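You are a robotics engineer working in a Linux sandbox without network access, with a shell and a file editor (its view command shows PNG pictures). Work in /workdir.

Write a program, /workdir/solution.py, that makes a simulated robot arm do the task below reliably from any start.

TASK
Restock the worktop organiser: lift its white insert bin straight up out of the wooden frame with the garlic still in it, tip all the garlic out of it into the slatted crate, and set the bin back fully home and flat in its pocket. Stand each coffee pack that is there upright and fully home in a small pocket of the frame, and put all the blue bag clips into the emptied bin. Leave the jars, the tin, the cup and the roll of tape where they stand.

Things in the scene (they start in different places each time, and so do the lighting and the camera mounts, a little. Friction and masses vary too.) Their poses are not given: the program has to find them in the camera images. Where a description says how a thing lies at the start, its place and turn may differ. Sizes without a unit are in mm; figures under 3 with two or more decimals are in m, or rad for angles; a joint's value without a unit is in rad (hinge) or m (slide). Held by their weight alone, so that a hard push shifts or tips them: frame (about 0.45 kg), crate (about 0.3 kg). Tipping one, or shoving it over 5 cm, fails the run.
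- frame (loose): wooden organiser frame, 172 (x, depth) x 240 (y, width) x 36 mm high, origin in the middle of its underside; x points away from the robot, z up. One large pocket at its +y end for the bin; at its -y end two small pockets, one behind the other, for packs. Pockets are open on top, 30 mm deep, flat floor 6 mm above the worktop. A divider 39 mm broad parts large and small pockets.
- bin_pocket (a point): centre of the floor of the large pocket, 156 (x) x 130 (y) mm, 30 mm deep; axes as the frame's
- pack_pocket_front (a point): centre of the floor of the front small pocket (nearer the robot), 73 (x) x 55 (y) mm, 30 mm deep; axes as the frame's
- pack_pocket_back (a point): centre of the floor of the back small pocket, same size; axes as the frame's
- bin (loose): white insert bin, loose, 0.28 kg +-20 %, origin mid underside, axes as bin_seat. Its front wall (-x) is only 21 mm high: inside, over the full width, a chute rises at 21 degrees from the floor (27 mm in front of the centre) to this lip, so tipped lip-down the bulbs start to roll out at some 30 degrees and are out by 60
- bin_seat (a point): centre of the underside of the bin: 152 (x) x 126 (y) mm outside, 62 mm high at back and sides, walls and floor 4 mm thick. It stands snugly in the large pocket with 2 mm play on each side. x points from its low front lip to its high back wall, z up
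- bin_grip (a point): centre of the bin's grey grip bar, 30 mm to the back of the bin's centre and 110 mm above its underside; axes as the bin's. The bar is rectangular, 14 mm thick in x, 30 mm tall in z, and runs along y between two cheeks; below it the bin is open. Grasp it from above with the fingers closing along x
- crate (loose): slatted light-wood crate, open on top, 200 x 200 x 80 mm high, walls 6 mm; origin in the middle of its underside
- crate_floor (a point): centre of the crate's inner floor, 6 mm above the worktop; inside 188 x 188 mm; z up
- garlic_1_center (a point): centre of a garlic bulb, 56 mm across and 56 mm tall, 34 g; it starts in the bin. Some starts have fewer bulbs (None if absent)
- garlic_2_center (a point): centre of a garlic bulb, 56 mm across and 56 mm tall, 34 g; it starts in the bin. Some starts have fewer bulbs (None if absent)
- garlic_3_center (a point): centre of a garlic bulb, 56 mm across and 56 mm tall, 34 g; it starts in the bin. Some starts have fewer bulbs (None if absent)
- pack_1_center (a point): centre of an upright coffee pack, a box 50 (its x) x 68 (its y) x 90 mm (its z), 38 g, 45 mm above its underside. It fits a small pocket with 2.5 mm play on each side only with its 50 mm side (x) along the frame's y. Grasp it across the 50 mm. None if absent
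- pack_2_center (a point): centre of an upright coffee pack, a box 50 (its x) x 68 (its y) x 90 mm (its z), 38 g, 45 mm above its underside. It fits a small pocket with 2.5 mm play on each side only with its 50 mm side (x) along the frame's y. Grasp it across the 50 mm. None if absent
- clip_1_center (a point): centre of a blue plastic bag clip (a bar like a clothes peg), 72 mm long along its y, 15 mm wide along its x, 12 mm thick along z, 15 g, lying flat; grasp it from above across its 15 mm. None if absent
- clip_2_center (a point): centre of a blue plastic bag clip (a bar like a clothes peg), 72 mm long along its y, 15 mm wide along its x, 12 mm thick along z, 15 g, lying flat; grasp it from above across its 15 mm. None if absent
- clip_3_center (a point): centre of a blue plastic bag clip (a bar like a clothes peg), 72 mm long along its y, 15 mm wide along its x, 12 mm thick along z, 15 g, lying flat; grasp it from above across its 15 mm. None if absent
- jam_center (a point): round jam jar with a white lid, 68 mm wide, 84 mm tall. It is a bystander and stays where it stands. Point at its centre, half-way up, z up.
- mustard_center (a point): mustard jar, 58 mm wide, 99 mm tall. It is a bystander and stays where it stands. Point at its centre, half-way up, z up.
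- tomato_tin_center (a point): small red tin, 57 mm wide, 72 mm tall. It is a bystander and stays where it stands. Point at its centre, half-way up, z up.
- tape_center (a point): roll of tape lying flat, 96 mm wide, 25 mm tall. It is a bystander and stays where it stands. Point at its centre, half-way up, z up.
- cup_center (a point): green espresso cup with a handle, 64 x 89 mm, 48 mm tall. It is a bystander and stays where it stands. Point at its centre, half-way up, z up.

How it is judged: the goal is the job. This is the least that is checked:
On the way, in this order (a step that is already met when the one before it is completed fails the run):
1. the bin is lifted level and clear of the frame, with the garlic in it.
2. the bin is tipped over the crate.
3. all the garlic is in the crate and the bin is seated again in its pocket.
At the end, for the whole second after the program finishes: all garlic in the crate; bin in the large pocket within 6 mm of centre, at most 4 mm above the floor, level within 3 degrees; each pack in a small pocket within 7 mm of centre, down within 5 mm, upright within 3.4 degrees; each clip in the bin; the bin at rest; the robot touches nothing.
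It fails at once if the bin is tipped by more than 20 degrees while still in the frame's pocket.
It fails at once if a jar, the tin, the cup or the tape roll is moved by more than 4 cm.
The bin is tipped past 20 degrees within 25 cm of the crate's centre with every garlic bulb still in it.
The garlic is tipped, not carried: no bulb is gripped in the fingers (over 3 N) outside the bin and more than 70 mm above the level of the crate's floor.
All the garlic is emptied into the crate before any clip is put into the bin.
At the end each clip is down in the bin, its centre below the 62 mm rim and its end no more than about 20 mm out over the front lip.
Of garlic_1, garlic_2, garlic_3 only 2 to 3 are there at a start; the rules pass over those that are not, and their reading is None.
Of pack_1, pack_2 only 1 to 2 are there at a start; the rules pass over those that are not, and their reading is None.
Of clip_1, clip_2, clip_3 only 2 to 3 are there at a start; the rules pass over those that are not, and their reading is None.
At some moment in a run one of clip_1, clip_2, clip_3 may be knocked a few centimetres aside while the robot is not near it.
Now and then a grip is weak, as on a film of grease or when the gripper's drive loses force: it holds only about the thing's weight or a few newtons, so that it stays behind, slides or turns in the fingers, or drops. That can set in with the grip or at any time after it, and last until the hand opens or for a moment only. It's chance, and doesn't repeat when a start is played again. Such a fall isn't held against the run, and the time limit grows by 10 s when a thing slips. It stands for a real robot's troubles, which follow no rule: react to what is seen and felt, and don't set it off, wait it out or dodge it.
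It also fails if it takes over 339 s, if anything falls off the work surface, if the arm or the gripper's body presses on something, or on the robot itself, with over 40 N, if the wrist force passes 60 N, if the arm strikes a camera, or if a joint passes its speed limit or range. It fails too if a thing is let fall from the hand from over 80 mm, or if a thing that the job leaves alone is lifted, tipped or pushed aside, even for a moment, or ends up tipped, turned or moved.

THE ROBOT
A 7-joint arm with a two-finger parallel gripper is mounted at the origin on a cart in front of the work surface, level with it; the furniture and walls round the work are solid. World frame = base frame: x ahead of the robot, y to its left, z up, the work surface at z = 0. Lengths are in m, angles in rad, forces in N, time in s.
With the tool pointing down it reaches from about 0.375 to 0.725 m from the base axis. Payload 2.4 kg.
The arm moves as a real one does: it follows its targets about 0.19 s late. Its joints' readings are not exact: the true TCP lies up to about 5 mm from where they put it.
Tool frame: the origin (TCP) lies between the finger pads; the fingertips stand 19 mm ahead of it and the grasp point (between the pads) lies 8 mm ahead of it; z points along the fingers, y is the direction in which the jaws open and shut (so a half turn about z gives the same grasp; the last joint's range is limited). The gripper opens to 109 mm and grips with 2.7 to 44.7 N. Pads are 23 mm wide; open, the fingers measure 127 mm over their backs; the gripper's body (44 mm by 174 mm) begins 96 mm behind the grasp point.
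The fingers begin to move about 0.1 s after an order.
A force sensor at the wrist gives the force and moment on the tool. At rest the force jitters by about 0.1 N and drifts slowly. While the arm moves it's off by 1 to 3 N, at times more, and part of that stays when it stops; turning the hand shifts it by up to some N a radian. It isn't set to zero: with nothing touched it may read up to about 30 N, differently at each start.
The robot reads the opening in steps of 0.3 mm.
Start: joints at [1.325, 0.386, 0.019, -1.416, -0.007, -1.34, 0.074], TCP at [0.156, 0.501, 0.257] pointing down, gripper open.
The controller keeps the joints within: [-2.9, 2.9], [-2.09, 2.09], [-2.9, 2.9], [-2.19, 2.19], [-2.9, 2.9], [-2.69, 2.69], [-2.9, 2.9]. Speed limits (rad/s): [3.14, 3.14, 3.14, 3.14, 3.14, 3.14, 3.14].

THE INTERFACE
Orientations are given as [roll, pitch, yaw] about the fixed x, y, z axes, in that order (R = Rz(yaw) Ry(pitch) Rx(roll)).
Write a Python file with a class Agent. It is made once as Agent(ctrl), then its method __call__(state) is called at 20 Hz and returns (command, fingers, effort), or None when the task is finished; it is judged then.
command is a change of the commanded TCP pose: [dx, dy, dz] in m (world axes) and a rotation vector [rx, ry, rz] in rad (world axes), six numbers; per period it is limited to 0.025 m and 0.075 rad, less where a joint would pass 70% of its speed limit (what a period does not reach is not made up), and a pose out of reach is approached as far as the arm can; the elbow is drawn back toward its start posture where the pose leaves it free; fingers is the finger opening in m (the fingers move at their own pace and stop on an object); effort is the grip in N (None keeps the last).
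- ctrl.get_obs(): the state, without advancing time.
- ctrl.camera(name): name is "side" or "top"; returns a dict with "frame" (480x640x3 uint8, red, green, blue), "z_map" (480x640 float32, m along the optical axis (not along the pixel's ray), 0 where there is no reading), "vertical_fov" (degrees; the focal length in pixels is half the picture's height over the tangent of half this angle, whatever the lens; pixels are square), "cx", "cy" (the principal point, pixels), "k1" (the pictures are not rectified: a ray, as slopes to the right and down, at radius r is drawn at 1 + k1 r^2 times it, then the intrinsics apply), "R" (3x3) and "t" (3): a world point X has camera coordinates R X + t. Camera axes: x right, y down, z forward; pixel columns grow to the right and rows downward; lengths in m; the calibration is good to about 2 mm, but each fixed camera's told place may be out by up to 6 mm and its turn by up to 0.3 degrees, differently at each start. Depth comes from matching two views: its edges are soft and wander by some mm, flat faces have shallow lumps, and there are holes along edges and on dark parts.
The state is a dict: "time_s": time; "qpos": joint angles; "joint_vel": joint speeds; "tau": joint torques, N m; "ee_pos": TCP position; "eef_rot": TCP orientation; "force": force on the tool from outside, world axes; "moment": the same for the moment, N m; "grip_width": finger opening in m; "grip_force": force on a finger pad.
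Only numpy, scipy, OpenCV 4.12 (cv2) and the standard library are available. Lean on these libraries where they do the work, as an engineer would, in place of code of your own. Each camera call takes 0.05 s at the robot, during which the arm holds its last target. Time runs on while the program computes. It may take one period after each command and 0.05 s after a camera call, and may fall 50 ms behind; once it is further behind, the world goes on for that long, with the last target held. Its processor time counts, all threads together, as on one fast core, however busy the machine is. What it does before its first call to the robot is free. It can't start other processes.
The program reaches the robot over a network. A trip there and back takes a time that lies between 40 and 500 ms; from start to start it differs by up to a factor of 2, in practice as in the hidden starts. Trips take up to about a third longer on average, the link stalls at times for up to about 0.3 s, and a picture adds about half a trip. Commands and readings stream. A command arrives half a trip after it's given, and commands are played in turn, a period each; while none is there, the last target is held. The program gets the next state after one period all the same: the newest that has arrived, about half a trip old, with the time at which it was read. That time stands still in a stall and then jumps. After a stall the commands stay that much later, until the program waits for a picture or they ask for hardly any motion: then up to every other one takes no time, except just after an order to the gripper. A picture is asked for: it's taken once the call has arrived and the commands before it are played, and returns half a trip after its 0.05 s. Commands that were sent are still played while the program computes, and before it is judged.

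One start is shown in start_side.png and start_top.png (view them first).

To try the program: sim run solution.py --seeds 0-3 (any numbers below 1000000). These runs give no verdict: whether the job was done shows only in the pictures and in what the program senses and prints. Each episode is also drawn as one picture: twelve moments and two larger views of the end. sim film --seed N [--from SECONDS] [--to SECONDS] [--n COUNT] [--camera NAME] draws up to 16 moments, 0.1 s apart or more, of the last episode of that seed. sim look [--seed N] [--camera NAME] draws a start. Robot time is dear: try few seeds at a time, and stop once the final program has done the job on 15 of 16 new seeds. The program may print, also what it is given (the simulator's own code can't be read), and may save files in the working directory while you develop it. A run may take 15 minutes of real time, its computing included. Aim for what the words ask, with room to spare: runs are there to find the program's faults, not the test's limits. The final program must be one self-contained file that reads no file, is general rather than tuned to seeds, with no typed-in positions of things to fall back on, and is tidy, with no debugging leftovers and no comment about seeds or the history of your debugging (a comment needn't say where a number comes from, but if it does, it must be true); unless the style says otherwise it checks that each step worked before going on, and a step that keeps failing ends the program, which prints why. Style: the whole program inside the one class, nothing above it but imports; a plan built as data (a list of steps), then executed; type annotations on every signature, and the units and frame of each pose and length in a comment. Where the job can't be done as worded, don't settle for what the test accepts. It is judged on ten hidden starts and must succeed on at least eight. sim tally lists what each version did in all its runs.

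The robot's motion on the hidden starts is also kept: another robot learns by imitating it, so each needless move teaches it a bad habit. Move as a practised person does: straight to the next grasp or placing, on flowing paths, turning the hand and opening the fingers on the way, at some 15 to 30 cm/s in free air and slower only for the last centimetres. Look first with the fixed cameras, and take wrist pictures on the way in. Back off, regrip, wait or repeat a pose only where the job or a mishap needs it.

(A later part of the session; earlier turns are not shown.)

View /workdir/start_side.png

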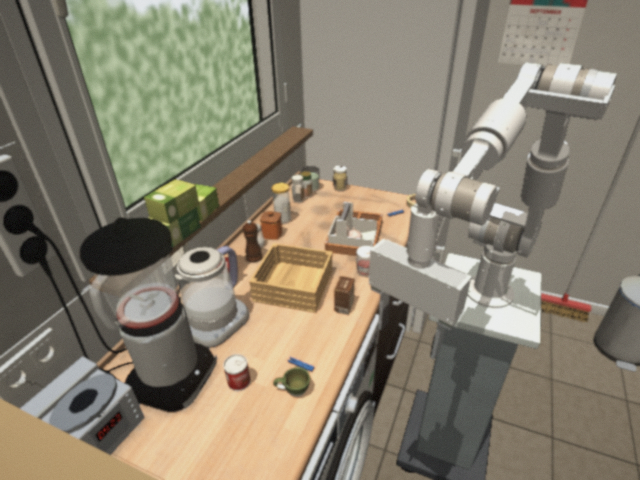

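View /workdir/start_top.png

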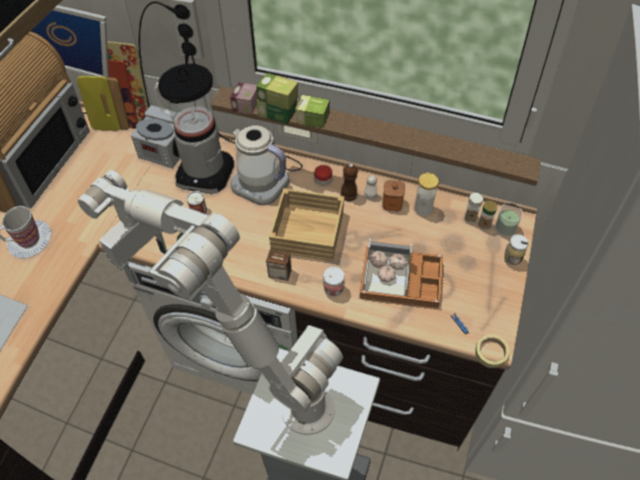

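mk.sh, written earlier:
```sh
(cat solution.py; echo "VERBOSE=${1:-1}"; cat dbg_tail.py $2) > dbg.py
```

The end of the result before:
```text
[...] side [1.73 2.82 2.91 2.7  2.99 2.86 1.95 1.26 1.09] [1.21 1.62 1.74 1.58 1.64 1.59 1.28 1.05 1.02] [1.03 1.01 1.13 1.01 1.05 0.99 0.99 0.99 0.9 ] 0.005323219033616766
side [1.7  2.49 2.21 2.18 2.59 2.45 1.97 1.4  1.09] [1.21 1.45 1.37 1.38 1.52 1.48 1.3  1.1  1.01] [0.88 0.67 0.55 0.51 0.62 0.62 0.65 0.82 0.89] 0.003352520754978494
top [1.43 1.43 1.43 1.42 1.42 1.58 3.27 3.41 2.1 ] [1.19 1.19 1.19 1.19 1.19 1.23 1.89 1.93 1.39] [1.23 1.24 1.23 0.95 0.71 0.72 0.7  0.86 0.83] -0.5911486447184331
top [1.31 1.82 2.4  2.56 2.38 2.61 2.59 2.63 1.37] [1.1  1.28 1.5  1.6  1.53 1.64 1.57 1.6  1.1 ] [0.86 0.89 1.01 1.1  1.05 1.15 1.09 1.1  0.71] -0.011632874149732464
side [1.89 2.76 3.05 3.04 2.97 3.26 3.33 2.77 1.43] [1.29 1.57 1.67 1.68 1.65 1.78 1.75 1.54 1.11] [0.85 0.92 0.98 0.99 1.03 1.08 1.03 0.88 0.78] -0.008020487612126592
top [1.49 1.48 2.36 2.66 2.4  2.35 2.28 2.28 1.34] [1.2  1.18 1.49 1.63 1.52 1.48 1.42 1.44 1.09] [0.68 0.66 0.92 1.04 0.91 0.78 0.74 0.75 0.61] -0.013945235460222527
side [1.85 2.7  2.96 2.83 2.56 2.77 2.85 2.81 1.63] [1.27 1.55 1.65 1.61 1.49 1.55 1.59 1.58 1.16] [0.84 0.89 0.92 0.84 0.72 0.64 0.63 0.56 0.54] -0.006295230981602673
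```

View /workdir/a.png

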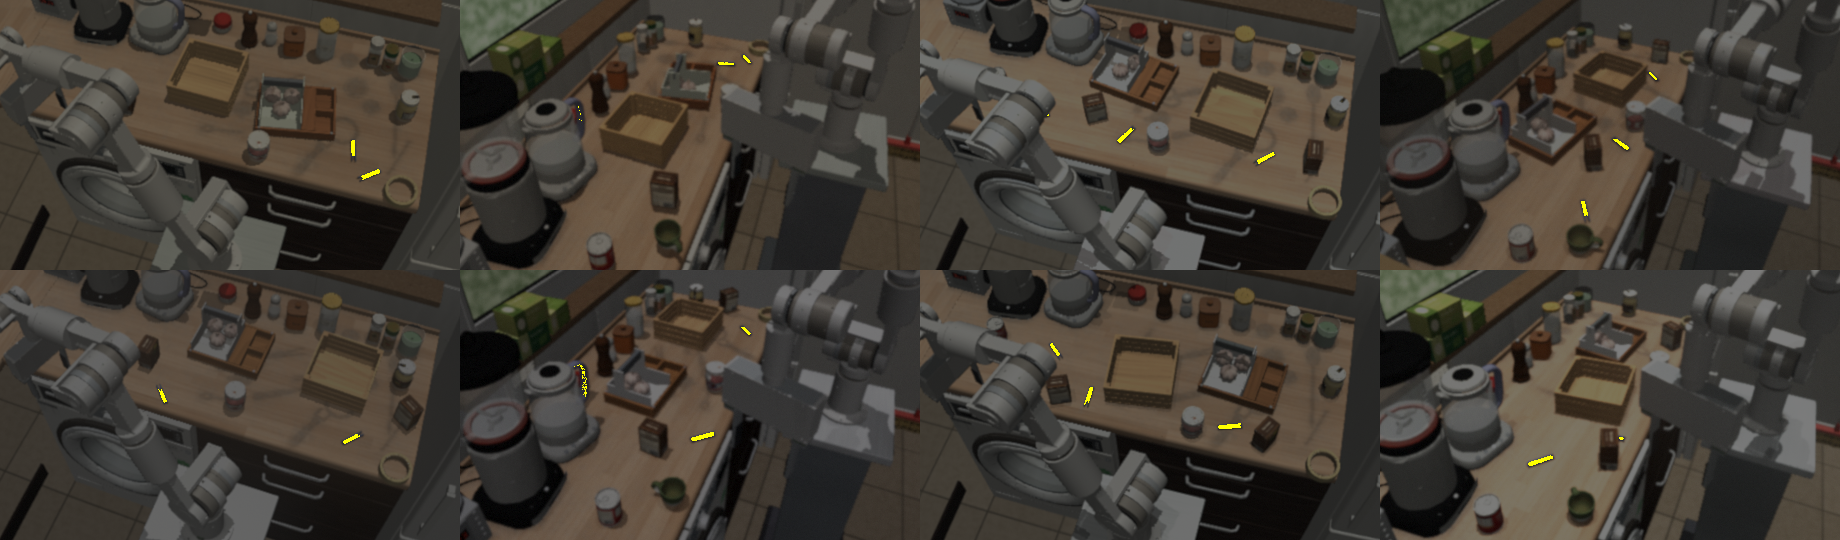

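```bash
cd /workdir && wc -l solution.py && sed -n 1,430p solution.py
```

```bash
cd /workdir && sed -n 430,860p solution.py
```

```bash
cd /workdir && sed -n 860,1300p solution.py
```

```bash
cd /workdir && cat dbg_tail.py mk.sh v.py; cat dry.py; cat t4.py; sim tally
```

```text
1304 solution.py
import itertools
from collections import Counter
from types import SimpleNamespace as Record
from typing import Any, Callable, Generator, Optional, Sequence

import cv2
import numpy as np
from scipy import ndimage
from scipy.interpolate import interp1d
from scipy.spatial import cKDTree
from scipy.spatial.transform import Rotation


class Agent:
    """Restocks the organiser: pours the garlic into the crate, reseats the bin, stows packs and clips.

    Units are m, rad, N and s unless a comment says otherwise. A "pose" is a 4x4 matrix from a thing's
    own frame to the world (robot base) frame. A "tool vector" is [x, y, z, roll, pitch, yaw] of the TCP
    in the world frame, with the yaw unwrapped.

    Depth finds things roughly. Box models are then fitted to the colour edges of both cameras, together
    with the hand, which also refines the camera mounts and the offsets of the joint readings.
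    """

    # Arm: shoulder point (m, world), offset after each joint (m, that joint's frame), joint axes.
    SHOULDER = (0.0, 0.0, 0.2257)
    LINKS = ((0, 0.0637, 0), (0, 0, 0.4676), (0, -0.0632, 0), (0, 0, 0.356), (0, -0.0361, 0), (0, 0, 0.3195),
             (0, 0, 0))
    START_JOINTS = (1.325, 0.386, 0.019, -1.416, -0.007, -1.34, 0.074)  # rad
    AXES = ((0, 0, 1), (0, 1, 0), (0, 0, 1), (0, -1, 0), (0, 0, 1), (0, -1, 0), (0, 0, 1))

    # Shapes as boxes (x0, x1, y0, y1, z0, z1), in mm in each thing's own frame (the hand's: tool frame).
    SHAPES = {
        "frame": ((-86, 86, -120, 120, 0, 6), (-86, -78, -120, 120, 0, 36), (78, 86, -120, 120, 0, 36),
                  (-86, 86, 112, 120, 0, 36), (-86, 86, -120, -112, 0, 36), (-86, 86, -57, -18, 0, 36),
                  (-5, 5, -120, -18, 0, 36)),
        "bin": ((-76, 76, -63, 63, 0, 4), (-76, -72, -63, 63, 0, 21), (72, 76, -63, 63, 0, 62),
                (-75, 76, 59, 63, 0, 62), (-75, 76, -63, -59, 0, 62), (23, 37, -63, 63, 95, 125),
                (13, 47, 59, 63, 0, 127), (13, 47, -63, -59, 0, 127)),
        "crate": ((-100, 100, -100, 100, 0, 6), (-100, -94, -100, 100, 0, 80), (94, 100, -100, 100, 0, 80),
                  (-100, 100, -100, -94, 0, 80), (-100, 100, 94, 100, 0, 80)),
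        "pack": ((-23, 23, -32.3, 32.3, -44, 43.5),),  # as it shows in the pictures
        "clip": ((-7.5, 7.5, -36, 36, -6, 6),),
        "hand": ((-22, 22, -87, 87, -175.5, -95), (-11.5, 11.5, 0, 9, -88, 19), (-11.5, 11.5, -9, 0, -88, 19)),
    }
    MODEL_OPENING = 0.05  # m between the fingers of the stored hand model
    FINGERTIP = 0.019  # m ahead of the TCP
    # Points (m, tool frame) that span the bulk of the wrist.
    WRIST = tuple(itertools.product((-0.08, 0, 0.08), (-0.08, 0, 0.08), (-0.38, -0.32, -0.26)))
    BIN_POCKET = (0.0, 0.047, 0.006)  # m, frame's frame: centre of the pocket's floor
    PACK_POCKETS = ((0.0415, -0.0845, 0.051), (-0.0415, -0.0845, 0.051))  # m, frame's frame: a seated pack's centre
    FRAME_HEIGHT, POCKET_DEPTH = 0.036, 0.03  # m
    BIN_GRASP = (0.03, 0.0, 0.105)  # m, bin frame: the TCP on the grip bar
    BIN_LIP = (-0.076, 0.0, 0.021)  # m, bin frame
    CLIP_PLACES = ((-0.026, 0.0, 0.031), (-0.026, 0.029, 0.031), (-0.026, -0.029, 0.031))  # m, bin frame
    POUR = ((0.0, 0.135), (0.35, 0.112), (0.62, 0.092), (1.1, 0.078))  # tilt (rad), lip height (m, world)

    CAMERAS = ("top", "side")
    AREA = ((0.25, 0.85), (-0.6, 0.7))  # m, world: x and y range that is mapped
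    CELL = 0.005  # m, side of a map cell
    REACH = 0.735  # m from the base axis
    CLEAR_MATCH = 0.45  # edge score of a model that lies on its thing
    FADING = 1.3  # growth of the calibration's variance from one look to the next
    GAMMA = 2.2
    EDGE_NOISE = 0.8  # pixels
    # How far a fit may move a body: standard deviations along (m) and about (rad) its own axes.
    STANDING = (0.01, 0.01, 1e-5, 1e-5, 1e-5, 0.1)
    SEATED = (0.0007, 0.0007, 1e-5, 1e-5, 1e-5, 0.01)
    LOOSE = (0.01, 0.01, 0.01, 0.1, 0.1, 0.1)
    ON_WRIST = (0.0005, 0.0005, 0.0005, 0.002, 0.002, 0.002)
    GRIPPED = (0.0005, 0.0015, 0.0005, 0.005, 0.005, 0.02)
    SLIPPED = (0.0005, 0.005, 0.005, 0.1, 0.01, 0.02)

    FAST, NEAR = 0.28, 0.12  # m/s: in free air, on the last centimetres
    SLOW, CREEP = 0.07, 0.016  # m/s: into a pocket, past its rim
    PERIOD = 0.05  # s between commands
    BLEND = 0.4  # s over which a corner or a change of speed is spread
    TURN_RATE = 1.25  # rad/s when moving fast
    CLEARANCE = 0.028  # m above the things passed over
    HOVER = 0.07  # m above a seat; the run-up lets the joints break free of their friction before the rim
    RIM_FORCE = 4.0  # N, upward
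    RETRY_OFFSETS = ((0, 0, 0), (0, 0, 0), (-0.002, 0, 0), (0.002, 0, 0), (0, 0.002, 0))  # m, frame's frame
    PACK_OPENING, CLIP_OPENING = 0.074, 0.038  # m
    ATTEMPTS = 5  # failures of one step that end the program

    def __init__(self, ctrl: Any) -> None:
        cv2.setNumThreads(1)
        self.ctrl = ctrl
        self.models = {kind: self._model(kind) for kind in self.SHAPES}
        ticks = [np.arange(low + self.CELL / 2, high, self.CELL) for low, high in self.AREA]
        self.cell_centres = np.stack(np.meshgrid(*ticks, indexing="ij"), -1)  # m, world
        self.lenses = {}
        # Shift (m) and turn (rad) of each camera in its own frame, then the seven joint offsets (rad).
        self.calibration, self.calibration_mean = np.zeros(19), np.zeros(19)
        spread = np.r_[np.tile(np.repeat([0.004, 0.003], 3), 2), np.full(7, 0.0025), self.STANDING]
        self.covariance = np.diag(spread ** 2)  # of the calibration and the frame's pose together
        self.state, self.views = {}, []
        self.frame = self.bin = self.crate = None
        self.packs, self.clips = [], []
        self.clutter = None  # height map (m) of everything that is to be left alone
        self.poured, self.clips_seen, self.clips_stowed = False, 0, 0
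        self.jams = 0  # times in a row that an insertion has caught on the rim
        self.bin_origin = None  # TCP pose, as the joint readings put it, at which the grasped bin was seated
        self.way_back = []  # TCP poses that level the bin after pouring
        self.held, self.grip = None, None  # the body in the fingers, and its pose in the tool frame
        self.held_width = 0.0  # m
        self.sent = self._kinematics(np.array(self.START_JOINTS))[0]  # commanded TCP pose, as the joint readings put it
        self.opening, self.effort = 0.05, 20.0  # m, N
        self.commands = self._execute()

    def __call__(self, state: dict) -> Optional[tuple[np.ndarray, float, float]]:
        self.state = state
        return next(self.commands, None)

    # ------------------------------------------------------------------ plan

    def _plan(self) -> list[Record]:
        """The steps that are still needed, given what was last seen."""
        plan = []

        def add(name: str, action: Callable, *arguments: Any) -> None:
            plan.append(Record(name=name, action=action, arguments=arguments))

        for body in (self.bin, *self.packs):
            if body.lost:
                add(f"find the fallen {body.kind}", self._find, body)
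                return plan
        if self.held is self.bin or (self.held is None and not (self.poured and self._bin_seated())):
            if self.held is None:
                add("grasp the bin", self._grasp_bin)
            if not self.poured:
                add("pour the garlic", self._pour)
            add("seat the bin", self._seat_bin)
        free = [pocket for pocket in self.PACK_POCKETS if pocket not in map(self._pocket_of, self.packs)]
        waiting = [pack for pack in self.packs if pack is self.held]
        waiting += [pack for pack in self.packs if pack is not self.held and not self._pocket_of(pack)]
        for pack, pocket in zip(waiting, free[-len(waiting):]):
            if pack is not self.held:
                if self._toppled(pack):
                    add("stand a pack up", self._stand_up, pack)
                add("grasp a pack", self._grasp_pack, pack, pocket)
            add("seat a pack", self._seat_pack, pocket)
        if self.held is not None and self.held.kind == "clip":
            plan.clear()
            add("put a clip in the bin", self._stow_clip)
        for _ in self.clips:
            add("grasp a clip", self._grasp_clip)
            add("put a clip in the bin", self._stow_clip)
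        if plan:
            add("withdraw and check", self._withdraw)
        return plan

    def _execute(self) -> Generator:
        """Run the plan, and plan anew after a failed step, until nothing is left or a step keeps failing."""
        failures = Counter()
        self._survey()
        if min(body.support for body in (self.frame, self.bin, self.crate)) < 0.4:
            print("Giving up: the frame, the bin and the crate were not all found.")
            return
        plan = self._plan()
        while plan:
            step = plan.pop(0)
            try:
                yield from step.action(*step.arguments)
                plan = plan or self._plan()
            except RuntimeError as trouble:
                failures[step.name] += 1
                print(f"{self.state['time_s']:.1f} s: '{step.name}' failed: {trouble}")
                if failures[step.name] >= self.ATTEMPTS:
                    print(f"Giving up: '{step.name}' failed {self.ATTEMPTS} times.")
                    return
                in_the_clear = step.action in (self._withdraw, self._find)
                plan = self._plan() if in_the_clear else [Record(name="recover", action=self._recover, arguments=())]
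        print(f"Done: garlic in the crate, bin seated, {len(self.packs)} pack(s) seated, "
              f"{self.clips_stowed} of {self.clips_seen} clips laid in the bin and none seen outside it.")

    # ------------------------------------------------------------------ steps

    def _grasp_bin(self) -> Generator:
        """Take the bin by its bar, after a look that sees hand and bar together."""
        if self._tilt(self.bin.pose) > 1.25:
            raise RuntimeError("the bin has fallen over, and its bar is out of the hand's reach")
        grasp = self._from_above(self.BIN_GRASP)
        yield from self._travel(self.bin.pose @ grasp @ self._pose((0, 0, -0.05)), approach=0.0, opening=0.05)
        yield from self._look(question=False)
        yield from self._follow([(self.bin.pose @ grasp, self.NEAR)])
        yield from self._close(self.bin, width=0.014, effort=40)
        self.bin_origin = np.linalg.inv(self._reading_error()) @ self._over_seat(self._pose(self.BIN_POCKET), 0.0)

    def _pour(self) -> Generator:
        """Lift the bin straight out, carry it level to the crate and tip it about its lip."""
        bearing = np.arctan2(self.crate.pose[1, 3], self.crate.pose[0, 3])
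        # Tipping toward the base would straighten the wrist into a singularity, so the bin pours sideways.
        arcs = [self._pour_arc(bearing - np.radians(turn)) for turn in (72, 80, 88, 96, 64)]
        outline, heights = np.vstack([self._outline(), self.WRIST]), self._obstacles(0.02)
        arc = arcs[np.argmin([self._intrusion(heights, arc, outline).clip(0).sum() for arc in arcs])]
        out = self._pose((0, 0, 0.03)) @ self.sent_true
        route = self._route(out, arc[0], depart=0.05, approach=0.0)
        yield from self._follow([(out, self.NEAR)] + route + [(pose, 0.18) for pose in arc[1:]])
        yield from self._look()
        if self._garlic_in_bin():
            raise RuntimeError("garlic is still in the bin")
        self.poured, self.way_back = True, list(arc[-2::-1])

    def _seat_bin(self) -> Generator:
        """Level the bin, bring it back and, if it is empty, lower it into its pocket."""
        seat = self._pose(self.BIN_POCKET)
        yield from self._hover(seat, self.way_back)
        if self._garlic_in_bin():
            self.poured = False
            raise RuntimeError("garlic is still in the bin")
        # The arm repeats a pose better than the cameras measure one, so unless they show that something has
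        # shifted, the aim leans toward where the bin was taken from.
        offset = np.linalg.inv(self.frame.pose @ seat) @ self._reading_error() @ self.bin_origin @ self.grip
        turn = Rotation.from_matrix(offset[:3, :3]).as_rotvec()
        if not self.jams and np.linalg.norm(offset[:3, 3]) < 0.0035 and np.linalg.norm(turn) < 0.025:
            seat = seat @ self._pose(0.6 * offset[:3, 3], 0.6 * turn)
        yield from self._insert(seat, effort=15)
        yield from self._release(0.05)

    def _grasp_pack(self, pack: Record, pocket: Sequence[float]) -> Generator:
        """Take a pack across its narrow side, the way round that suits the pocket (m, frame's frame)."""
        grasps = [self._from_above((0, shift, 0.027), (lean, 0, 0))
                  for lean in (0, 0.3, -0.3) for shift in (0, 0.012, -0.012)]
        grasp = self._choose_grasp(pack, grasps, self.PACK_OPENING, self._pack_place(pocket))
        yield from self._travel(grasp, approach=0.04, opening=self.PACK_OPENING)
        yield from self._close(pack, width=0.05, effort=20)

    def _seat_pack(self, pocket: Sequence[float]) -> Generator:
        """Lower the held pack into a pocket (m, frame's frame)."""
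        home = self._nearer_way_round(self._pack_place(pocket), self.grip, self.sent)[1]
        seat = np.linalg.inv(self.frame.pose) @ home
        yield from self._hover(seat, [])
        if self._badly_held():
            raise RuntimeError("the pack has shifted too far in the fingers")
        yield from self._insert(seat, effort=8)
        yield from self._release(0.07)

    def _stand_up(self, pack: Record) -> Generator:
        """Stand a fallen pack on a free spot; where the hand has no room for that, lay it in the open first."""
        for _ in range(2):
            grasp, width, place = self._plan_regrasp(pack)
            yield from self._travel(grasp, approach=0.06, opening=width + 0.024)
            yield from self._close(pack, width, effort=15)
            yield from self._set_down(place)
            if not self._toppled(pack):
                return
        raise RuntimeError("the pack is still not upright")

    def _grasp_clip(self) -> Generator:
        """Take the nearest loose clip, checking on the way in that it has not been knocked aside."""
        clip, grasp = self._next_clip()
        yield from self._travel(self._pose((0, 0, 0.06)) @ grasp, approach=0.0, opening=self.CLIP_OPENING)
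        for name in self.CAMERAS[::1 if clip.pose[1, 3] < 0 else -1]:  # the arm hides the left from the top camera
            self.views = [self._view(name)]
            if any(self._distance(seen.pose, clip.pose) < 0.06 for seen in self._find_clips()):
                break
        clip, grasp = self._next_clip()
        yield from self._travel(grasp, approach=0.025, opening=self.CLIP_OPENING)
        yield from self._close(clip, width=0.015, effort=20)
        self.clips = [other for other in self.clips if other is not clip]

    def _stow_clip(self) -> Generator:
        """Lay the held clip in the bin, in front of the bar."""
        place = self._nearer_way_round(self._clip_place(), self.grip, self.sent)[1]
        yield from self._travel(place @ np.linalg.inv(self.grip), approach=0.04)
        yield from self._release(0.028)
        self.clips_stowed += 1

    def _withdraw(self) -> Generator:
        """Lift the hand clear and check the result."""
        yield from self._rise()
        yield from self._look()
        if not self._garlic_in_crate() or (self.clips_stowed < self.clips_seen and not self.clips):
            yield from self._look_from_aside()
        if left := self._plan():
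            raise RuntimeError(f"still to do: {left[0].name}")
        if not self._garlic_in_crate():
            print("No garlic can be seen in the crate.")

    def _find(self, body: Record) -> Generator:
        """Look for a fallen thing that the arm may be hiding."""
        yield from self._look_from_aside()
        if body.lost:
            raise RuntimeError(f"the {body.kind} is nowhere to be seen")

    def _recover(self) -> Generator:
        """After a failed step, get clear and see how things stand."""
        self.way_back = []
        if self.held is None:
            self.opening = max(self.state["grip_width"] + 0.012, self.opening)
        yield from self._rise()
        yield from self._look()
        if self.held is not None and self.held.kind == "pack" and self._badly_held():
            spot = self._free_spots(self.held)[0]
            yield from self._set_down(self._pose((*spot, 0.045), (0, 0, self._yaw(self.held.pose))))

    def _look_from_aside(self) -> Generator:
        """Swing the raised arm about its base, to uncover what it hid, and look."""
        swing = self._pose(turn=(0, 0, -0.6 if self.sent[1, 3] > 0 else 0.6))
        yield from self._travel(swing @ self.sent_true, approach=0.0)
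        yield from self._look()

    def _set_down(self, place: np.ndarray) -> Generator:
        """Put the held pack down at a pose on the worktop, draw the fingers off it and look."""
        yield from self._travel(self._pose((0, 0, 0.003)) @ place @ np.linalg.inv(self.grip), approach=0.03)
        self.held.pose, self.held.freedom = place, self.STANDING
        yield from self._release(self.held_width + 0.024)
        back = self.sent_true @ self._pose((0, 0, -0.07))
        yield from self._follow([(back, self.NEAR), (self._pose((0, 0, 0.09)) @ back, self.FAST)])
        yield from self._look()

    def _over_seat(self, seat: np.ndarray, height: float) -> np.ndarray:
        """TCP pose that holds the body at a height (m) over its seat (pose in the frame's frame)."""
        return self._pose((0, 0, height)) @ self.frame.pose @ seat @ np.linalg.inv(self.grip)

    def _hover(self, seat: np.ndarray, lead_in: Sequence[np.ndarray]) -> Generator:
        """Carry the held body through some TCP poses to above its seat (pose in the frame's frame), and look."""
        route = self._route([self.sent_true, *lead_in][-1], self._over_seat(seat, self.HOVER), 0.0, 0.0)
        yield from self._follow([(pose, self.FAST) for pose in lead_in] + route)
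        yield from self._look()

    def _insert(self, seat: np.ndarray, effort: float) -> Generator:
        """Lower the held body into its seat (pose in the frame's frame), feeling for the rim.

        The grip eases to effort (N), so that the body slides in the fingers before a jam can overload the wrist.
        """
        self.effort, unloaded = effort, self.state["force"].copy()
        aim = self._pose(self.RETRY_OFFSETS[self.jams % len(self.RETRY_OFFSETS)]) @ seat
        lowest = max(0.0, self.FRAME_HEIGHT + 0.004 + self.FINGERTIP - self._over_seat(aim, 0.0)[2, 3])
        stages = ((self.POCKET_DEPTH + 0.008, self.SLOW), (self.POCKET_DEPTH - 0.007, self.CREEP), (lowest, self.SLOW))
        free = yield from self._stream([(self._over_seat(aim, height), speed) for height, speed in stages],
                                       (12, 12, self.RIM_FORCE))
        if free:
            yield from self._settle(0.01, np.inf)
            floor_reached = self._tool_pose()[2, 3] < self._over_seat(aim, 0.004)[2, 3]
            free = floor_reached or (self.state["force"] - unloaded)[2] < self.RIM_FORCE
        self.jams = 0 if free else self.jams + 1
        if not free:
            raise RuntimeError(f"the {self.held.kind} caught on the pocket's rim")
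        self.held.pose, self.held.freedom = self.frame.pose @ seat, self.SEATED

    # ------------------------------------------------------------------ grasps and places

    def _from_above(self, point: Sequence[float], lean: Sequence[float] = (0, 0, 0)) -> np.ndarray:
        """TCP pose in a thing's frame: at a point (m), pointing down, jaws along x, leant by a rotation vector."""
        return self._pose(point, lean) @ self._pose(turn=np.array([1, 1, 0]) * np.pi / np.sqrt(2))

    def _pour_arc(self, heading: float) -> np.ndarray:
        """TCP poses that tip the held bin over the crate, its x axis at a heading (rad, world)."""
        over_crate = self._pose(self.crate.pose[:3, 3], (0, 0, heading))
        lip_to_tool = np.linalg.inv(self.grip @ self._pose(self.BIN_LIP))
        return np.array([over_crate @ self._pose((0.015, 0, height), (0, -tilt, 0)) @ lip_to_tool
                         for tilt, height in self.POUR])

    def _turning(self, start: np.ndarray, goal: np.ndarray) -> float:
        """Yaw (rad) to turn between two TCP poses, plus a penalty if the last joint would near its limit."""
        x, y, _, _, _, yaw = self._vector(goal)
        return abs(yaw - self._vector(start)[5]) + 10 * (abs(yaw - np.arctan2(y, x)) > 2.5)

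    def _nearer_way_round(self, place: np.ndarray, grip: np.ndarray, start: np.ndarray) -> tuple[float, np.ndarray]:
        """Of a place pose and its half turn, the one with less turning (rad) from a TCP pose, for a given grip."""
        places = [place, place @ self._pose(turn=(0, 0, np.pi))]
        turning = [self._turning(start, option @ np.linalg.inv(grip)) for option in places]
        return min(turning), places[np.argmin(turning)]

    def _choose_grasp(self, body: Record, grasps: Sequence[np.ndarray], opening: float,
                      place: np.ndarray) -> np.ndarray:
        """TCP pose of the first grasp (body frame) with room for the hand at an opening (m), turned to suit a place."""
        poses = body.pose @ np.array(grasps)
        overlap = self._intrusion(self._obstacles(0.005, without=body), poses, self._hand(opening).points)
        grasp = poses[overlap.clip(0).sum(1).argmin()]
        options = [grasp, grasp @ self._pose(turn=(0, 0, np.pi))]
        return options[np.argmin([self._turning(self.sent, option)
                                  + self._nearer_way_round(place, np.linalg.inv(option) @ body.pose, option)[0]
                                  for option in options])]

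    def _comfortable(self, poses: np.ndarray) -> np.ndarray:
        """Which TCP poses keep the elbow within its range and the wrist well away from straight."""
        upper, fore, hand = (self.LINKS[joint][2] for joint in (1, 3, 5))
        wrist = poses[:, :3, 3] - hand * poses[:, :3, 2] - self.SHOULDER
        span, radius = np.linalg.norm(wrist, axis=1), np.linalg.norm(wrist[:, :2], axis=1)
        slope = (np.arctan2(wrist[:, 2], radius)
                 - np.arccos(np.clip((fore ** 2 + span ** 2 - upper ** 2) / (2 * fore * span), -1, 1)))
        forearm = np.c_[wrist[:, :2] * (np.cos(slope) / radius)[:, None], np.sin(slope)]
        return (span > 0.43) & (span < 0.79) & ((forearm * poses[:, :3, 2]).sum(1) < 0.85) & (poses[:, 2, 2] < -0.45)

    def _free_spots(self, pack: Record) -> np.ndarray:
        """Some roomy places (x, y in m, world) for a pack in the middle of the arm's reach, the best first."""
        room = ndimage.distance_transform_edt(self._obstacles(0.0, without=pack) == 0)[::5, ::5].ravel() * self.CELL
        spots = self.cell_centres[::5, ::5].reshape(-1, 2)
        usable = (np.abs(np.linalg.norm(spots, axis=1) - 0.54) < 0.08) & (spots[:, 0] > self.AREA[0][0] + 0.11)
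        merit = np.minimum(room, 0.09) - 0.03 * np.linalg.norm(spots - pack.pose[:2, 3], axis=1)
        return spots[usable][np.argsort(-merit[usable])[:6]]

    def _plan_regrasp(self, pack: Record) -> tuple[np.ndarray, float, np.ndarray]:
        """TCP pose, width (m) and place pose that bring a fallen pack upright, or else lay it across the reach."""
        heights, choices = self._obstacles(0.005, without=pack), []
        top = pack.pose[:3, 2]
        spots, yaws = self._free_spots(pack), np.radians(np.arange(0, 360, 30))
        places = [(0.0, self._pose((*spot, 0.045), (0, 0, yaw))) for spot in spots for yaw in yaws]
        for spot, side, quarter in itertools.product(spots, (1, -1), range(4)):
            across = self._pose((*spot, (0.034, 0.025)[quarter % 2]), (0, 0, np.arctan2(spot[1], spot[0])))
            places.append((3.0, across @ self._pose(turn=(side * np.pi / 2, 0, 0))
                           @ self._pose(turn=(0, 0, quarter * np.pi / 2))))
        penalties, places = map(np.array, zip(*places))
        for axis, sign, lean in itertools.product((0, 1), (1, -1), np.radians((0, 30, -30, 45, -45))):
            jaws, width = sign * pack.pose[:3, axis], (0.05, 0.068)[axis]
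            if abs(jaws[2]) > 0.72:
                continue
            turn = Rotation.align_vectors([jaws, (0, 0, -1)], [(0, 1, 0), (0, 0, 1)], [np.inf, 1])[0]
            grasp = (self._pose(pack.pose[:3, 3] + 0.012 * top + (0, 0, 0.01), turn.as_rotvec())
                     @ self._pose(turn=(0, lean, 0)))
            tools = np.concatenate([grasp[None], places @ np.linalg.inv(pack.pose) @ grasp])
            overlap = self._intrusion(heights, tools, np.vstack([self._hand(width + 0.024).points, self.WRIST]))
            strain = 10 * overlap.clip(0).sum(1) + 1000 * ~self._comfortable(tools)
            start, ends = self._vector(grasp), np.array([self._vector(tool) for tool in tools[1:]])
            costs = penalties + strain[0] + strain[1:] + 0.3 * np.abs(ends - start).sum(1)
            for share in np.linspace(0, 1, 5):
                between = start + share * (ends - start)
                twisted = np.abs(between[:, 5] - np.arctan2(between[:, 1], between[:, 0])) > 2.0
                costs += 1000 * (twisted | ~self._comfortable(self._poses(between)))
            choices.append((costs.min(), len(choices), grasp, width, places[costs.argmin()]))
        if min(choices)[0] >= 1000:
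            raise RuntimeError("the hand cannot get at the pack as it lies")
        return min(choices)[2:]

    def _pack_place(self, pocket: Sequence[float]) -> np.ndarray:
        """Pose of a pack seated in a pocket (m, frame's frame), its narrow side along the frame's y."""
        return self.frame.pose @ self._pose(pocket, (0, 0, np.pi / 2))
```

```text
        return self.frame.pose @ self._pose(pocket, (0, 0, np.pi / 2))

    def _clip_place(self) -> np.ndarray:
        """Pose at which the next clip is let go."""
        return self.bin.pose @ self._pose(self.CLIP_PLACES[self.clips_stowed % len(self.CLIP_PLACES)])

    def _next_clip(self) -> tuple[Record, np.ndarray]:
        """The loose clip nearest to the hand, and the TCP pose that grasps it."""
        if not self.clips:
            raise RuntimeError("no loose clip is in sight")
        clip = self.clips[np.argmin([self._distance(clip.pose, self.sent) for clip in self.clips])]
        tips = self._pose((0, 0, -self.FINGERTIP))
        grasps = [self._from_above((0, shift, -0.001 + 0.011 * abs(lean)), (lean, 0, 0)) @ tips
                  for lean in (0, 0.25, -0.25, 0.5, -0.5) for shift in (0, 0.01, -0.01, 0.02, -0.02)]
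        return clip, self._choose_grasp(clip, grasps, self.CLIP_OPENING, self._clip_place())

    def _bin_seated(self) -> bool:
        """Whether the bin was last seen home and flat in its pocket."""
        offset = self._local(self.frame.pose, self.bin.pose[:3, 3]) - self.BIN_POCKET
        return np.hypot(*offset[:2]) < 0.006 and offset[2] < 0.004 and self._tilt(self.bin.pose) < 0.045

    def _pocket_of(self, pack: Record) -> Optional[tuple]:
        """The small pocket (m, frame's frame) in which a pack was last seen upright and home, if any."""
        if pack is self.held or self._tilt(pack.pose) > 0.1:
            return None
        centre = self._local(self.frame.pose, pack.pose[:3, 3])
        return next((pocket for pocket in self.PACK_POCKETS if np.linalg.norm(centre - pocket) < 0.008), None)

    def _toppled(self, pack: Record) -> bool:
        """Whether a pack leans too far to be grasped along its own axis."""
        return self._tilt(pack.pose) > 0.6

    def _badly_held(self) -> bool:
        """Whether the held pack has turned or slid too far in the fingers to go into a pocket."""
        return self.grip[2, 2] > -np.cos(0.5) or self.grip[2, 3] < -0.005

    # ------------------------------------------------------------------ motion

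    @property
    def sent_true(self) -> np.ndarray:
        """The true TCP pose that the commands sent so far lead to."""
        return self._reading_error() @ self.sent

    def _reading_error(self) -> np.ndarray:
        """World-frame transform from the TCP pose that the joints report to the true one."""
        return self._tool_pose() @ np.linalg.inv(self._kinematics(self.state["qpos"])[0])

    @staticmethod
    def _vector(pose: np.ndarray) -> np.ndarray:
        """Tool vector of a TCP pose; the yaw is taken within half a turn of the arm's bearing."""
        roll, pitch = np.arctan2(pose[2, 1], pose[2, 2]), -np.arcsin(np.clip(pose[2, 0], -1, 1))
        yaw, bearing = np.arctan2(pose[1, 0], pose[0, 0]), np.arctan2(pose[1, 3], pose[0, 3])
        return np.r_[pose[:3, 3], roll % (2 * np.pi), pitch, bearing + (yaw - bearing + np.pi) % (2 * np.pi) - np.pi]

    def _poses(self, vectors: np.ndarray) -> np.ndarray:
        """TCP poses of tool vectors."""
        return self._pose(vectors[..., :3], Rotation.from_euler("xyz", vectors[..., 3:]).as_rotvec())

    def _outline(self) -> np.ndarray:
        """Points (m, tool frame) on the hand and on what it holds."""
        points = self._hand(self.state["grip_width"] if self.held else self.PACK_OPENING).points
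        return np.vstack([points, self._apply(self.grip, self.held.points)]) if self.held else points

    def _obstacles(self, margin: float, without: Optional[Record] = None) -> np.ndarray:
        """Height map (m) of everything on the worktop but the held body, widened by a margin (m)."""
        heights = self.clutter
        for body in (self.frame, self.crate, self.bin, *self.packs, *self.clips):
            if body is not self.held and body is not without and not body.lost:
                heights = np.maximum(heights, self._relief(body))
        size = 2 * round(margin / self.CELL) + 1
        return cv2.dilate(heights, cv2.getStructuringElement(cv2.MORPH_ELLIPSE, (size, size)))

    def _intrusion(self, heights: np.ndarray, poses: np.ndarray, outline: np.ndarray) -> np.ndarray:
        """Depth (m) of each outline point (m, tool frame) below a height map, at each of some TCP poses."""
        points = self._apply_each(poses, outline)
        return heights[self._cells(points)].T - points[..., 2]

    def _route(self, start: np.ndarray, goal: np.ndarray, depart: float, approach: float) -> list[tuple]:
        """Waypoints (TCP pose, m/s) up from start, over whatever is in the way and along the fingers to goal.

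        It rises at least depart (m) at the start, and the last approach (m) are taken slowly.
        """
        entry = goal @ self._pose((0, 0, -approach)) if self.held is None else self._pose((0, 0, approach)) @ goal
        if self._distance(start, entry) < 0.008 and self._turning(start, entry) < 0.2:
            return [(entry, self.FAST), (goal, self.NEAR)]
        line = self._poses(np.linspace(self._vector(start), self._vector(entry), 30))
        needed = line[:, 2, 3] + self._intrusion(self._obstacles(0.015), line, self._outline()).max(1)
        level = max(needed.max() + self.CLEARANCE, (start[2, 3] + depart) * (depart > 0))
        up, over = start.copy(), entry.copy()
        up[2, 3], over[2, 3] = max(level, start[2, 3]), max(level, entry[2, 3])
        return [(up, self.FAST), (over, self.FAST), (entry, self.FAST), (goal, self.NEAR)]

    def _trajectory(self, waypoints: Sequence[tuple]) -> np.ndarray:
        """One TCP pose per period through waypoints (TCP pose, m/s), with rounded corners and gentle speed changes."""
        lever = self.FAST / self.TURN_RATE  # m of travel that one rad of turning counts for

        def length(steps: np.ndarray) -> np.ndarray:
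            return np.maximum(np.linalg.norm(steps[..., :3], axis=-1), lever * np.linalg.norm(steps[..., 3:], axis=-1))

        corners = np.array([self._vector(self.sent_true)] + [self._vector(pose) for pose, _ in waypoints])
        stations = np.r_[0, np.cumsum(length(np.diff(corners, axis=0)) + 1e-6)]
        along = np.linspace(0, stations[-1], int(stations[-1] / 0.0005) + 2)
        speeds = np.array([speed for _, speed in waypoints])[np.searchsorted(stations, along[1:]) - 1]
        times = np.r_[0, np.cumsum(np.diff(along) / speeds)]
        clock = np.arange(-self.BLEND / 2, times[-1] + self.BLEND / 2 + self.PERIOD, self.PERIOD / 5)
        path = interp1d(stations, corners, axis=0)(np.interp(clock, times, along))
        window = np.sin(np.linspace(0, np.pi, round(self.BLEND / self.PERIOD * 5) + 1))
        return self._poses(ndimage.convolve1d(path, window / window.sum(), axis=0, mode="nearest")[5::5])

    def _travel(self, goal: np.ndarray, approach: float, opening: Optional[float] = None) -> Generator:
        """Sweep to a TCP pose, slowing for the last approach (m) and setting the finger opening (m) on the way."""
        yield from self._follow(self._route(self.sent_true, goal, 0.0, approach), opening=opening)

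    def _rise(self) -> Generator:
        """Move straight up, well above the things on the worktop."""
        start = self.sent_true
        lift = min(max(0.2 - start[2, 3], 0.04), max(0.28 - start[2, 3], 0.0))
        yield from self._follow([(self._pose((0, 0, lift)) @ start, self.FAST)], np.inf)

    def _follow(self, waypoints: Sequence[tuple], force_limit: float = 18,
                opening: Optional[float] = None) -> Generator:
        """As _stream, but meeting the force limit (N) is a failure."""
        if not (yield from self._stream(waypoints, force_limit, opening)):
            raise RuntimeError("the hand ran into something")

    def _stream(self, waypoints: Sequence[tuple], force_limit: float | Sequence[float],
                opening: Optional[float] = None) -> Generator:
        """Move through waypoints (TCP pose, m/s); returns False once the force changes by a limit (N, world).

        The fingers take the opening (m) near the top of the path, where they are clear of what they let go.
        """
        unloaded, strained = self.state["force"].copy(), 0
        poses = self._trajectory(waypoints)
        for pose in poses:
            if opening is not None and pose[2, 3] > poses[:, 2, 3].max() - 0.005:
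                self.opening = opening
            target = np.linalg.inv(self._reading_error()) @ pose
            turn = Rotation.from_matrix(target[:3, :3] @ self.sent[:3, :3].T).as_rotvec()
            command, self.sent = np.r_[target[:3, 3] - self.sent[:3, 3], turn], target
            yield command, self.opening, self.effort
            self._check_grip()
            strained = strained + 1 if (np.abs(self.state["force"] - unloaded) > force_limit).any() else 0
            if strained >= 2:
                return False
        return True

    def _check_grip(self) -> None:
        """Fail if the fingers have closed past the thing they held."""
        if self.held is not None and self.state["grip_width"] < self.held_width - 0.007:
            body, self.held = self.held, None
            body.pose, body.lost = self._tool_pose() @ self.grip, True
            raise RuntimeError(f"the {body.kind} slipped out of the fingers")

    def _wait(self, duration: float) -> Generator:
        """Hold still for a duration (s)."""
        for _ in range(round(duration / self.PERIOD)):
            yield np.zeros(6), self.opening, self.effort

    def _settle(self, distance: float = 0.005, speed: float = 0.02) -> Generator:
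        """Wait until the TCP is within a distance (m) of its target and below a speed (m/s).

        If it never gets there, the controller has dropped part of the motion, and the target is where it stands.
        """
        for _ in range(30):
            pose, jacobian = self._kinematics(self.state["qpos"])
            if (np.linalg.norm((pose - self.sent)[:3, 3]) < distance and np.abs(pose - self.sent).max() < 0.02
                    and np.linalg.norm(jacobian[:3] @ self.state["joint_vel"]) < speed):
                return
            yield from self._wait(self.PERIOD)
        self.sent = pose

    def _close(self, body: Record, width: float, effort: float) -> Generator:
        """Grip a body with an effort (N) and check that the fingers stop at its width (m)."""
        yield from self._wait(0.1)
        self.opening, self.effort = 0.0, effort
        widths = []
        for _ in range(40):
            yield from self._wait(self.PERIOD)
            if self.state["grip_force"] > 0.6 * effort or self.state["grip_width"] < width + 0.002:
                widths.append((self.state["time_s"], self.state["grip_width"]))
                if any(widths[-1][0] - time > 0.08 and abs(widths[-1][1] - old) < 0.0005 for time, old in widths):
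                    break
        self.held_width = self.state["grip_width"]
        if abs(self.held_width - width) > 0.006:
            raise RuntimeError(f"the fingers stopped at {self.held_width * 1000:.0f} mm, not on the {body.kind}")
        self.held, self.grip = body, np.linalg.inv(self._tool_pose()) @ body.pose
        self.grip[1, 3] -= self._apply(self.grip, self.BIN_GRASP if body is self.bin else (0, 0, 0))[1]

    def _release(self, opening: float) -> Generator:
        """Open the fingers to an opening (m) and wait until they have let go."""
        yield from self._wait(0.1)
        self._check_grip()
        self.held, self.opening = None, opening
        for _ in range(30):
            if self.state["grip_width"] > self.held_width + 0.002:
                return
            yield from self._wait(self.PERIOD)
        raise RuntimeError("the fingers did not open")

    # ------------------------------------------------------------------ the scene

    def _survey(self) -> None:
        """First look: find the frame, bin and crate, calibrate on them and on the hand, and map the rest."""
        top, side = self.views = [self._view(name) for name in self.CAMERAS]
        hand = self._hand(self.state["grip_width"])
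        for view in self.views:
            self._align_camera(view, [hand], 0.0)
        heights, yaws = self._height_map(self._cloud(top).points), np.radians(np.arange(-45, 45, 7.5))
        seated_bin = self.models["bin"].boxes + np.array(self.BIN_POCKET)[:, None]
        organiser = np.vstack([self.models["frame"].boxes, seated_bin])
        self.frame = self._body("frame", self._match(heights, organiser, yaws))
        self.crate = self._body("crate", self._match(heights, self.models["crate"].boxes, yaws))
        for body in (self.frame, self.crate):
            self._search([top], body, body.pose @ self._grid((0.018, 0.018, 0, 0, 0, 0.17), (0.003, 0.033)), [])
        self.bin = self._body("bin", self.frame.pose @ self._pose(self.BIN_POCKET))
        bodies = [self.frame, self.crate, self.bin]
        self._fit([top], bodies)
        self._align_camera(side, bodies, self._local(side.pose, hand.pose[:3, 3])[2])
        self._fit(self.views, [*bodies, hand], calibrate=True)
        top.cloud = None
        self._find_packs()
        self._find_clips()
        heights = self._height_map(self._points()[0])
        heights = cv2.morphologyEx(cv2.morphologyEx(heights, cv2.MORPH_CLOSE, np.ones((3, 3))),
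                                   cv2.MORPH_OPEN, np.ones((3, 3)))
        known = cv2.dilate(sum(self._relief(body) for body in bodies + self.packs), np.ones((9, 9)))
        self.clutter = heights * (known == 0) * (heights > 0.018)

    def _align_camera(self, view: Record, bodies: Sequence[Record], pivot: float) -> None:
        """Swing a camera's calibration about a pivot depth (m) until the bodies' edges meet its picture's."""
        shifts = np.array(list(itertools.product(range(-12, 13), repeat=2)))  # pixels
        scores = np.zeros(len(shifts))
        for body in bodies:
            seen = np.flatnonzero(self._visible(view, self._apply(body.pose, body.points), bodies))
            if len(seen):
                _, pixels, normals = self._edges(view, body, seen)
                contrast = self._contrast(view.image, pixels + shifts[:, None], normals)
                scores += (contrast / (contrast + 30)).sum(1)
        depth = np.mean([self._local(view.pose, body.pose[:3, 3])[2] for body in bodies])
        right, down = shifts[scores.argmax()] / view.focal / (1 - pivot / depth)
        self.calibration[view.slot:view.slot + 5] += right * pivot, down * pivot, 0, down, -right
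        self._mount(view)

    def _look(self, question: bool = True) -> Generator:
        """Take both pictures and update the scene; with an empty hand, question where each thing is believed to be."""
        yield from self._settle()
        self.views = [self._view(name) for name in self.CAMERAS]
        self.state = self.ctrl.get_obs()
        self._check_grip()
        self._track()
        for body in (self.bin, *self.packs):
            if question and self.held is None and (body.lost or self._doubtful(body)):
                self._relocate(body)
        self._find_packs()
        self._find_clips()

    def _others(self, body: Optional[Record] = None) -> list[Record]:
        """The hand and all large bodies whose place is known, except for one."""
        bodies = (self.frame, self.crate, self.bin, *self.packs, self._hand(self.state["grip_width"]))
        return [other for other in bodies if other is not body and not other.lost]

    def _track(self) -> None:
        """Refit the known bodies and the hand to the latest pictures."""
        before = self.frame.pose
        upset = any(body.lost for body in (self.bin, *self.packs)) or self.jams
        for body in (self.frame, self.crate):
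            self._catch_up(body, *((0.027, 0.18) if upset else (0.006, 0.03)), 0.03)
        unrest = 1.0 if upset or self.frame.pose is not before else 0.015
        self.covariance[-6:, -6:] += np.diag(np.multiply(self.STANDING, unrest) ** 2)
        for body in (self.bin, *self.packs):
            body.on_arm = body is self.held
            if body.on_arm:
                self._find_in_fingers(body)
            elif body.freedom == self.SEATED:
                body.pose = self.frame.pose @ np.linalg.inv(before) @ body.pose
            elif not body.lost:
                self._catch_up(body, 0.006, 0.16, 0.08)
        rough = self.frame.pose
        seated = [body for body in (self.bin, *self.packs) if body.freedom == self.SEATED and not body.lost]
        self._fit(self.views, [body for body in self._others() if body.freedom != self.SEATED], seated, calibrate=True)
        for body in seated:
            home = body.pose = self.frame.pose @ np.linalg.inv(rough) @ body.pose
            self._fit(self.views, [body], self._others(body))
            body.pose = home
        if self.held is not None:
            self.grip = np.linalg.inv(self._tool_pose()) @ self.held.pose

    def _catch_up(self, body: Record, shift: float, turn: float, turn_step: float) -> None:
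        """Move a standing body by up to a shift (m) and a turn (rad) if it fits the pictures clearly better there."""
        pose, others = body.pose, self._others(body)
        here = self._search(self.views, body, pose @ self._grid((0.001, 0.001, 0, 0, 0, 0), (0.001, 1)), others)
        moves = self._grid((shift, shift, 0, 0, 0, turn), (0.003, turn_step))
        if self._search(self.views, body, pose @ moves, others) < 1.06 * here:
            body.pose = pose

    def _find_in_fingers(self, body: Record) -> None:
        """Put the held body where the grip has it, unless the pictures show it slid or turned between the pads."""
        expected, others = self._tool_pose() @ self.grip, self._others(body)
        body.pose = expected
        firm = self._search(self.views, body, expected @ self._grid((0.002, 0.002, 0.002, 0, 0, 0), (0.002, 1)), others)
        pivot = self._local(self.grip, np.zeros(3))
        slides = self._grid((0, 0.009, 0.036, 0, 0, 0), (0.003, 1))
        best, pose = 1.15 * firm, expected
        for turn in np.arange(-12, 13) * 0.06 if firm < self.CLEAR_MATCH else (-0.06, 0, 0.06):
            body.pose = expected @ self._pose(pivot, (turn, 0, 0)) @ self._pose(-pivot)
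            score = self._search(self.views, body, body.pose @ slides, others)
            if score > best:
                best, pose = score, body.pose
        body.pose, body.freedom = pose, self.GRIPPED if pose is expected else self.SLIPPED
        self.note = firm, best

    def _doubtful(self, body: Record) -> bool:
        """Whether a body fits the pictures badly where it should be, or better some way above that."""
        if body.seen < 60:
            return False
        pose, others = body.pose, self._others(body)
        here = self._search(self.views, body, pose @ self._grid((0.002, 0.002, 0, 0, 0, 0), (0.002, 1)), others)
        lifts = self._pose((0, 0, 0.021)) @ pose @ self._grid((0.003, 0.003, 0.012, 0, 0, 0), (0.003, 1))
        above = self._search(self.views, body, lifts, others)
        body.pose = pose
        return body.support < 0.45 or above > here

    def _unexplained(self, body: Record) -> np.ndarray:
        """The largest lump of points (m, world) of a body's colour, near where it was, that is nothing else."""
        points, colours = self._points()
        red, green, blue = colours.T
        tinted = (blue > 1.25 * red) & (green > 1.12 * red) if body is self.bin else colours.max(1) < 0.9
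        points = points[tinted & (points[:, 2] > 0.02) & (points[:, 2] < 0.23)
                        & (np.linalg.norm(points[:, :2] - body.pose[:2, 3], axis=1) < 0.3)]
        points = points[points[:, 2] > cv2.dilate(self.clutter, np.ones((7, 7)))[self._cells(points)] + 0.02]
        for other in self._others(body):
            points = points[self._gap(other, points) > (0.02 if other.kind == "hand" else 0.011)]
        return max(self._clusters(points), key=len, default=points)

    def _relocate(self, body: Record) -> None:
        """Find the bin or a pack however it has come to lie: align it to depth points, then judge by edges."""
        lump, others, last_known = self._unexplained(body), self._others(body), body.pose
        seats = ([self.frame.pose @ self._pose(self.BIN_POCKET)] if body is self.bin else
                 [self._pack_place(pocket) for pocket in self.PACK_POCKETS
                  if all(other is body or other.lost or self._pocket_of(other) != pocket for other in self.packs)])
        guesses = [(seat, self.SEATED, (0.003, 0.003, 0)) for seat in seats]
        if len(lump) >= 40:
            guesses += [(pose, self.LOOSE, (0.009,) * 3) for pose in self._register(body, lump)]
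        if len(lump) >= 40 and body is not self.bin:
            guesses += [(pose, self.LOOSE, (0.015, 0.015, 0)) for pose in self._resting_poses(lump)]
        results, finalists = [], []
        if not body.lost:  # it takes clear evidence to overrule where the thing was left
            finalists.append((1.3 * self._plausibility(body, others), -1, body.pose, body.freedom))
        for body.pose, freedom, spans in guesses:
            score = self._search(self.views, body, self._grid((*spans, 0, 0, 0), (0.003, 1)) @ body.pose, others)
            results.append((score * self._depth_agreement(body, others), len(results), body.pose, freedom))
        for _, _, body.pose, body.freedom in sorted(results)[-5:]:
            for _ in range(2):
                self._fit(self.views, [body], others)
            score = self._plausibility(body, others) * (1.08 if body.freedom == self.SEATED else 1)
            finalists.append((score, len(finalists), body.pose, body.freedom))
        score, _, pose, body.freedom = max(finalists)
        body.lost = score < 0.25
        body.pose = last_known if body.lost else pose
        self.note = [round(f[0], 2) for f in finalists], len(lump)
        if body is not self.bin and body.freedom != self.SEATED and self._base_is_up(body):
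            body.pose = body.pose @ self._pose(turn=(np.pi, 0, 0))

    def _plausibility(self, body: Record, others: Sequence[Record]) -> float:
        """How well edges and depth together bear out a body's pose, 0..1."""
        return self._search(self.views, body, body.pose[None], others) * self._depth_agreement(body, others)

    def _depth_agreement(self, body: Record, others: Sequence[Record]) -> float:
        """How well the depth maps bear out a body's visible surface, 0..1."""
        surface, misses = self._apply(body.pose, body.surface[::3]), [np.ones(5)]
        for view in self.views:
            points = surface[self._visible(view, surface, [body, *others])]
            if len(points):
                depth = self._sample(view.nearest, self._project(view, points)[None], cv2.INTER_NEAREST)[0]
                misses.append(depth * self._cloud(view).scale - self._local(view.pose, points)[:, 2])
        return float(np.mean(1 / (1 + (np.concatenate(misses) / 0.03) ** 2)))

    def _register(self, body: Record, lump: np.ndarray) -> list[np.ndarray]:
        """The poses that best lay a body's surface on some points (m, world): closest-point fits from many starts."""
        points = lump[::1 + len(lump) // 150]
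        centre, tree = points.mean(0), cKDTree(body.surface)
        leans = ((0, 0), (40, 0), (-40, 0), (0, 40), (0, -40), (90, 0), (-90, 0), (0, 90), (0, -90))
        yaws = range(0, 360 if body is self.bin else 180, 30)
        turns = Rotation.from_euler("xyz", [(*lean, yaw) for lean in leans for yaw in yaws], degrees=True).as_matrix()
        anchors = body.surface.mean(0) + 0.015 * turns[:, 2:]  # m, body frame: where the points' centre falls
        for _ in range(20):
            distances, nearest = tree.query((points - centre) @ turns + anchors)
            anchors = body.surface[nearest].mean(1, keepdims=True)
            left, _, right = np.linalg.svd((points - centre).T @ (body.surface[nearest] - anchors))
            left[..., 2] *= np.linalg.det(left @ right)[:, None]
            turns = left @ right
        poses = self._pose(centre - (turns * anchors).sum(2), Rotation.from_matrix(turns).as_rotvec())
        sunk = (-self._apply_each(poses, body.points)[..., 2].min(1) - 0.008).clip(0)
        return list(poses[np.argsort(distances.mean(1) + 0.3 * sunk)[:16]])

    def _resting_poses(self, lump: np.ndarray) -> list[np.ndarray]:
        """Poses of a pack flat on a face, at all headings, under the top of some points (m, world)."""
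        centre = self._summit(lump)
        floor = self._floor_under(centre)
        faces = ((0.045, (0, 0, 0)), (0.034, (np.pi / 2, 0, 0)), (0.025, (0, np.pi / 2, 0)))
        return [self._pose((*centre[:2], floor + half), (0, 0, yaw)) @ self._pose(turn=turn)
                for half, turn in faces if abs(floor + 2 * half - centre[2]) < 0.014
                for yaw in np.radians(np.arange(0, 180, 12))]

    def _base_is_up(self, pack: Record) -> bool:
        """Whether a fitted pack's z axis points to its base, which has a grey band on its narrow sides."""
        greyness = []
        for end in (1, -1):
            band = list(itertools.product(np.linspace(-0.015, 0.015, 7), pack.boxes[0, 1], (0.03 * end, 0.036 * end)))
            colours = self._colours_at(self._apply(pack.pose, band), self._others())
            greyness.append(np.median(colours[:, 2] / (colours[:, 0] + 0.01)) if len(colours) > 3 else 1.25)
        return greyness[0] - greyness[1] > 0.25 * pack.pose[2, 2]

    def _colours_at(self, points: np.ndarray, bodies: Sequence[Record]) -> np.ndarray:
        """Colours, relative to the worktop's, of points (m, world) in each view where no body hides them."""
        return np.vstack([(self._sample(view.image, self._project(view, points)[None])[0]
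                           / self._cloud(view).tone)[self._visible(view, points, bodies)] for view in self.views])

    def _points(self) -> tuple[np.ndarray, np.ndarray]:
        """The points (m, world) of the latest views, and their colours relative to the worktop's."""
        clouds = [self._cloud(view) for view in self.views]
        return np.vstack([cloud.points for cloud in clouds]), np.vstack([cloud.colours for cloud in clouds])

    def _garlic_within(self, body: Record, centre: Sequence[float], half_size: Sequence[float]) -> bool:
        """Whether garlic-pink points show in a box (m, the body's frame)."""
        points, colours = self._points()
        pink = points[(colours[:, 1] < 1.14 * colours[:, 0]) & (colours[:, 2] > 1.1 * colours[:, 0])]
        return (np.abs(self._local(body.pose, pink) - centre) < half_size).all(1).sum() > 30

    def _garlic_in_bin(self) -> bool:
        """Whether garlic shows in the bin."""
```

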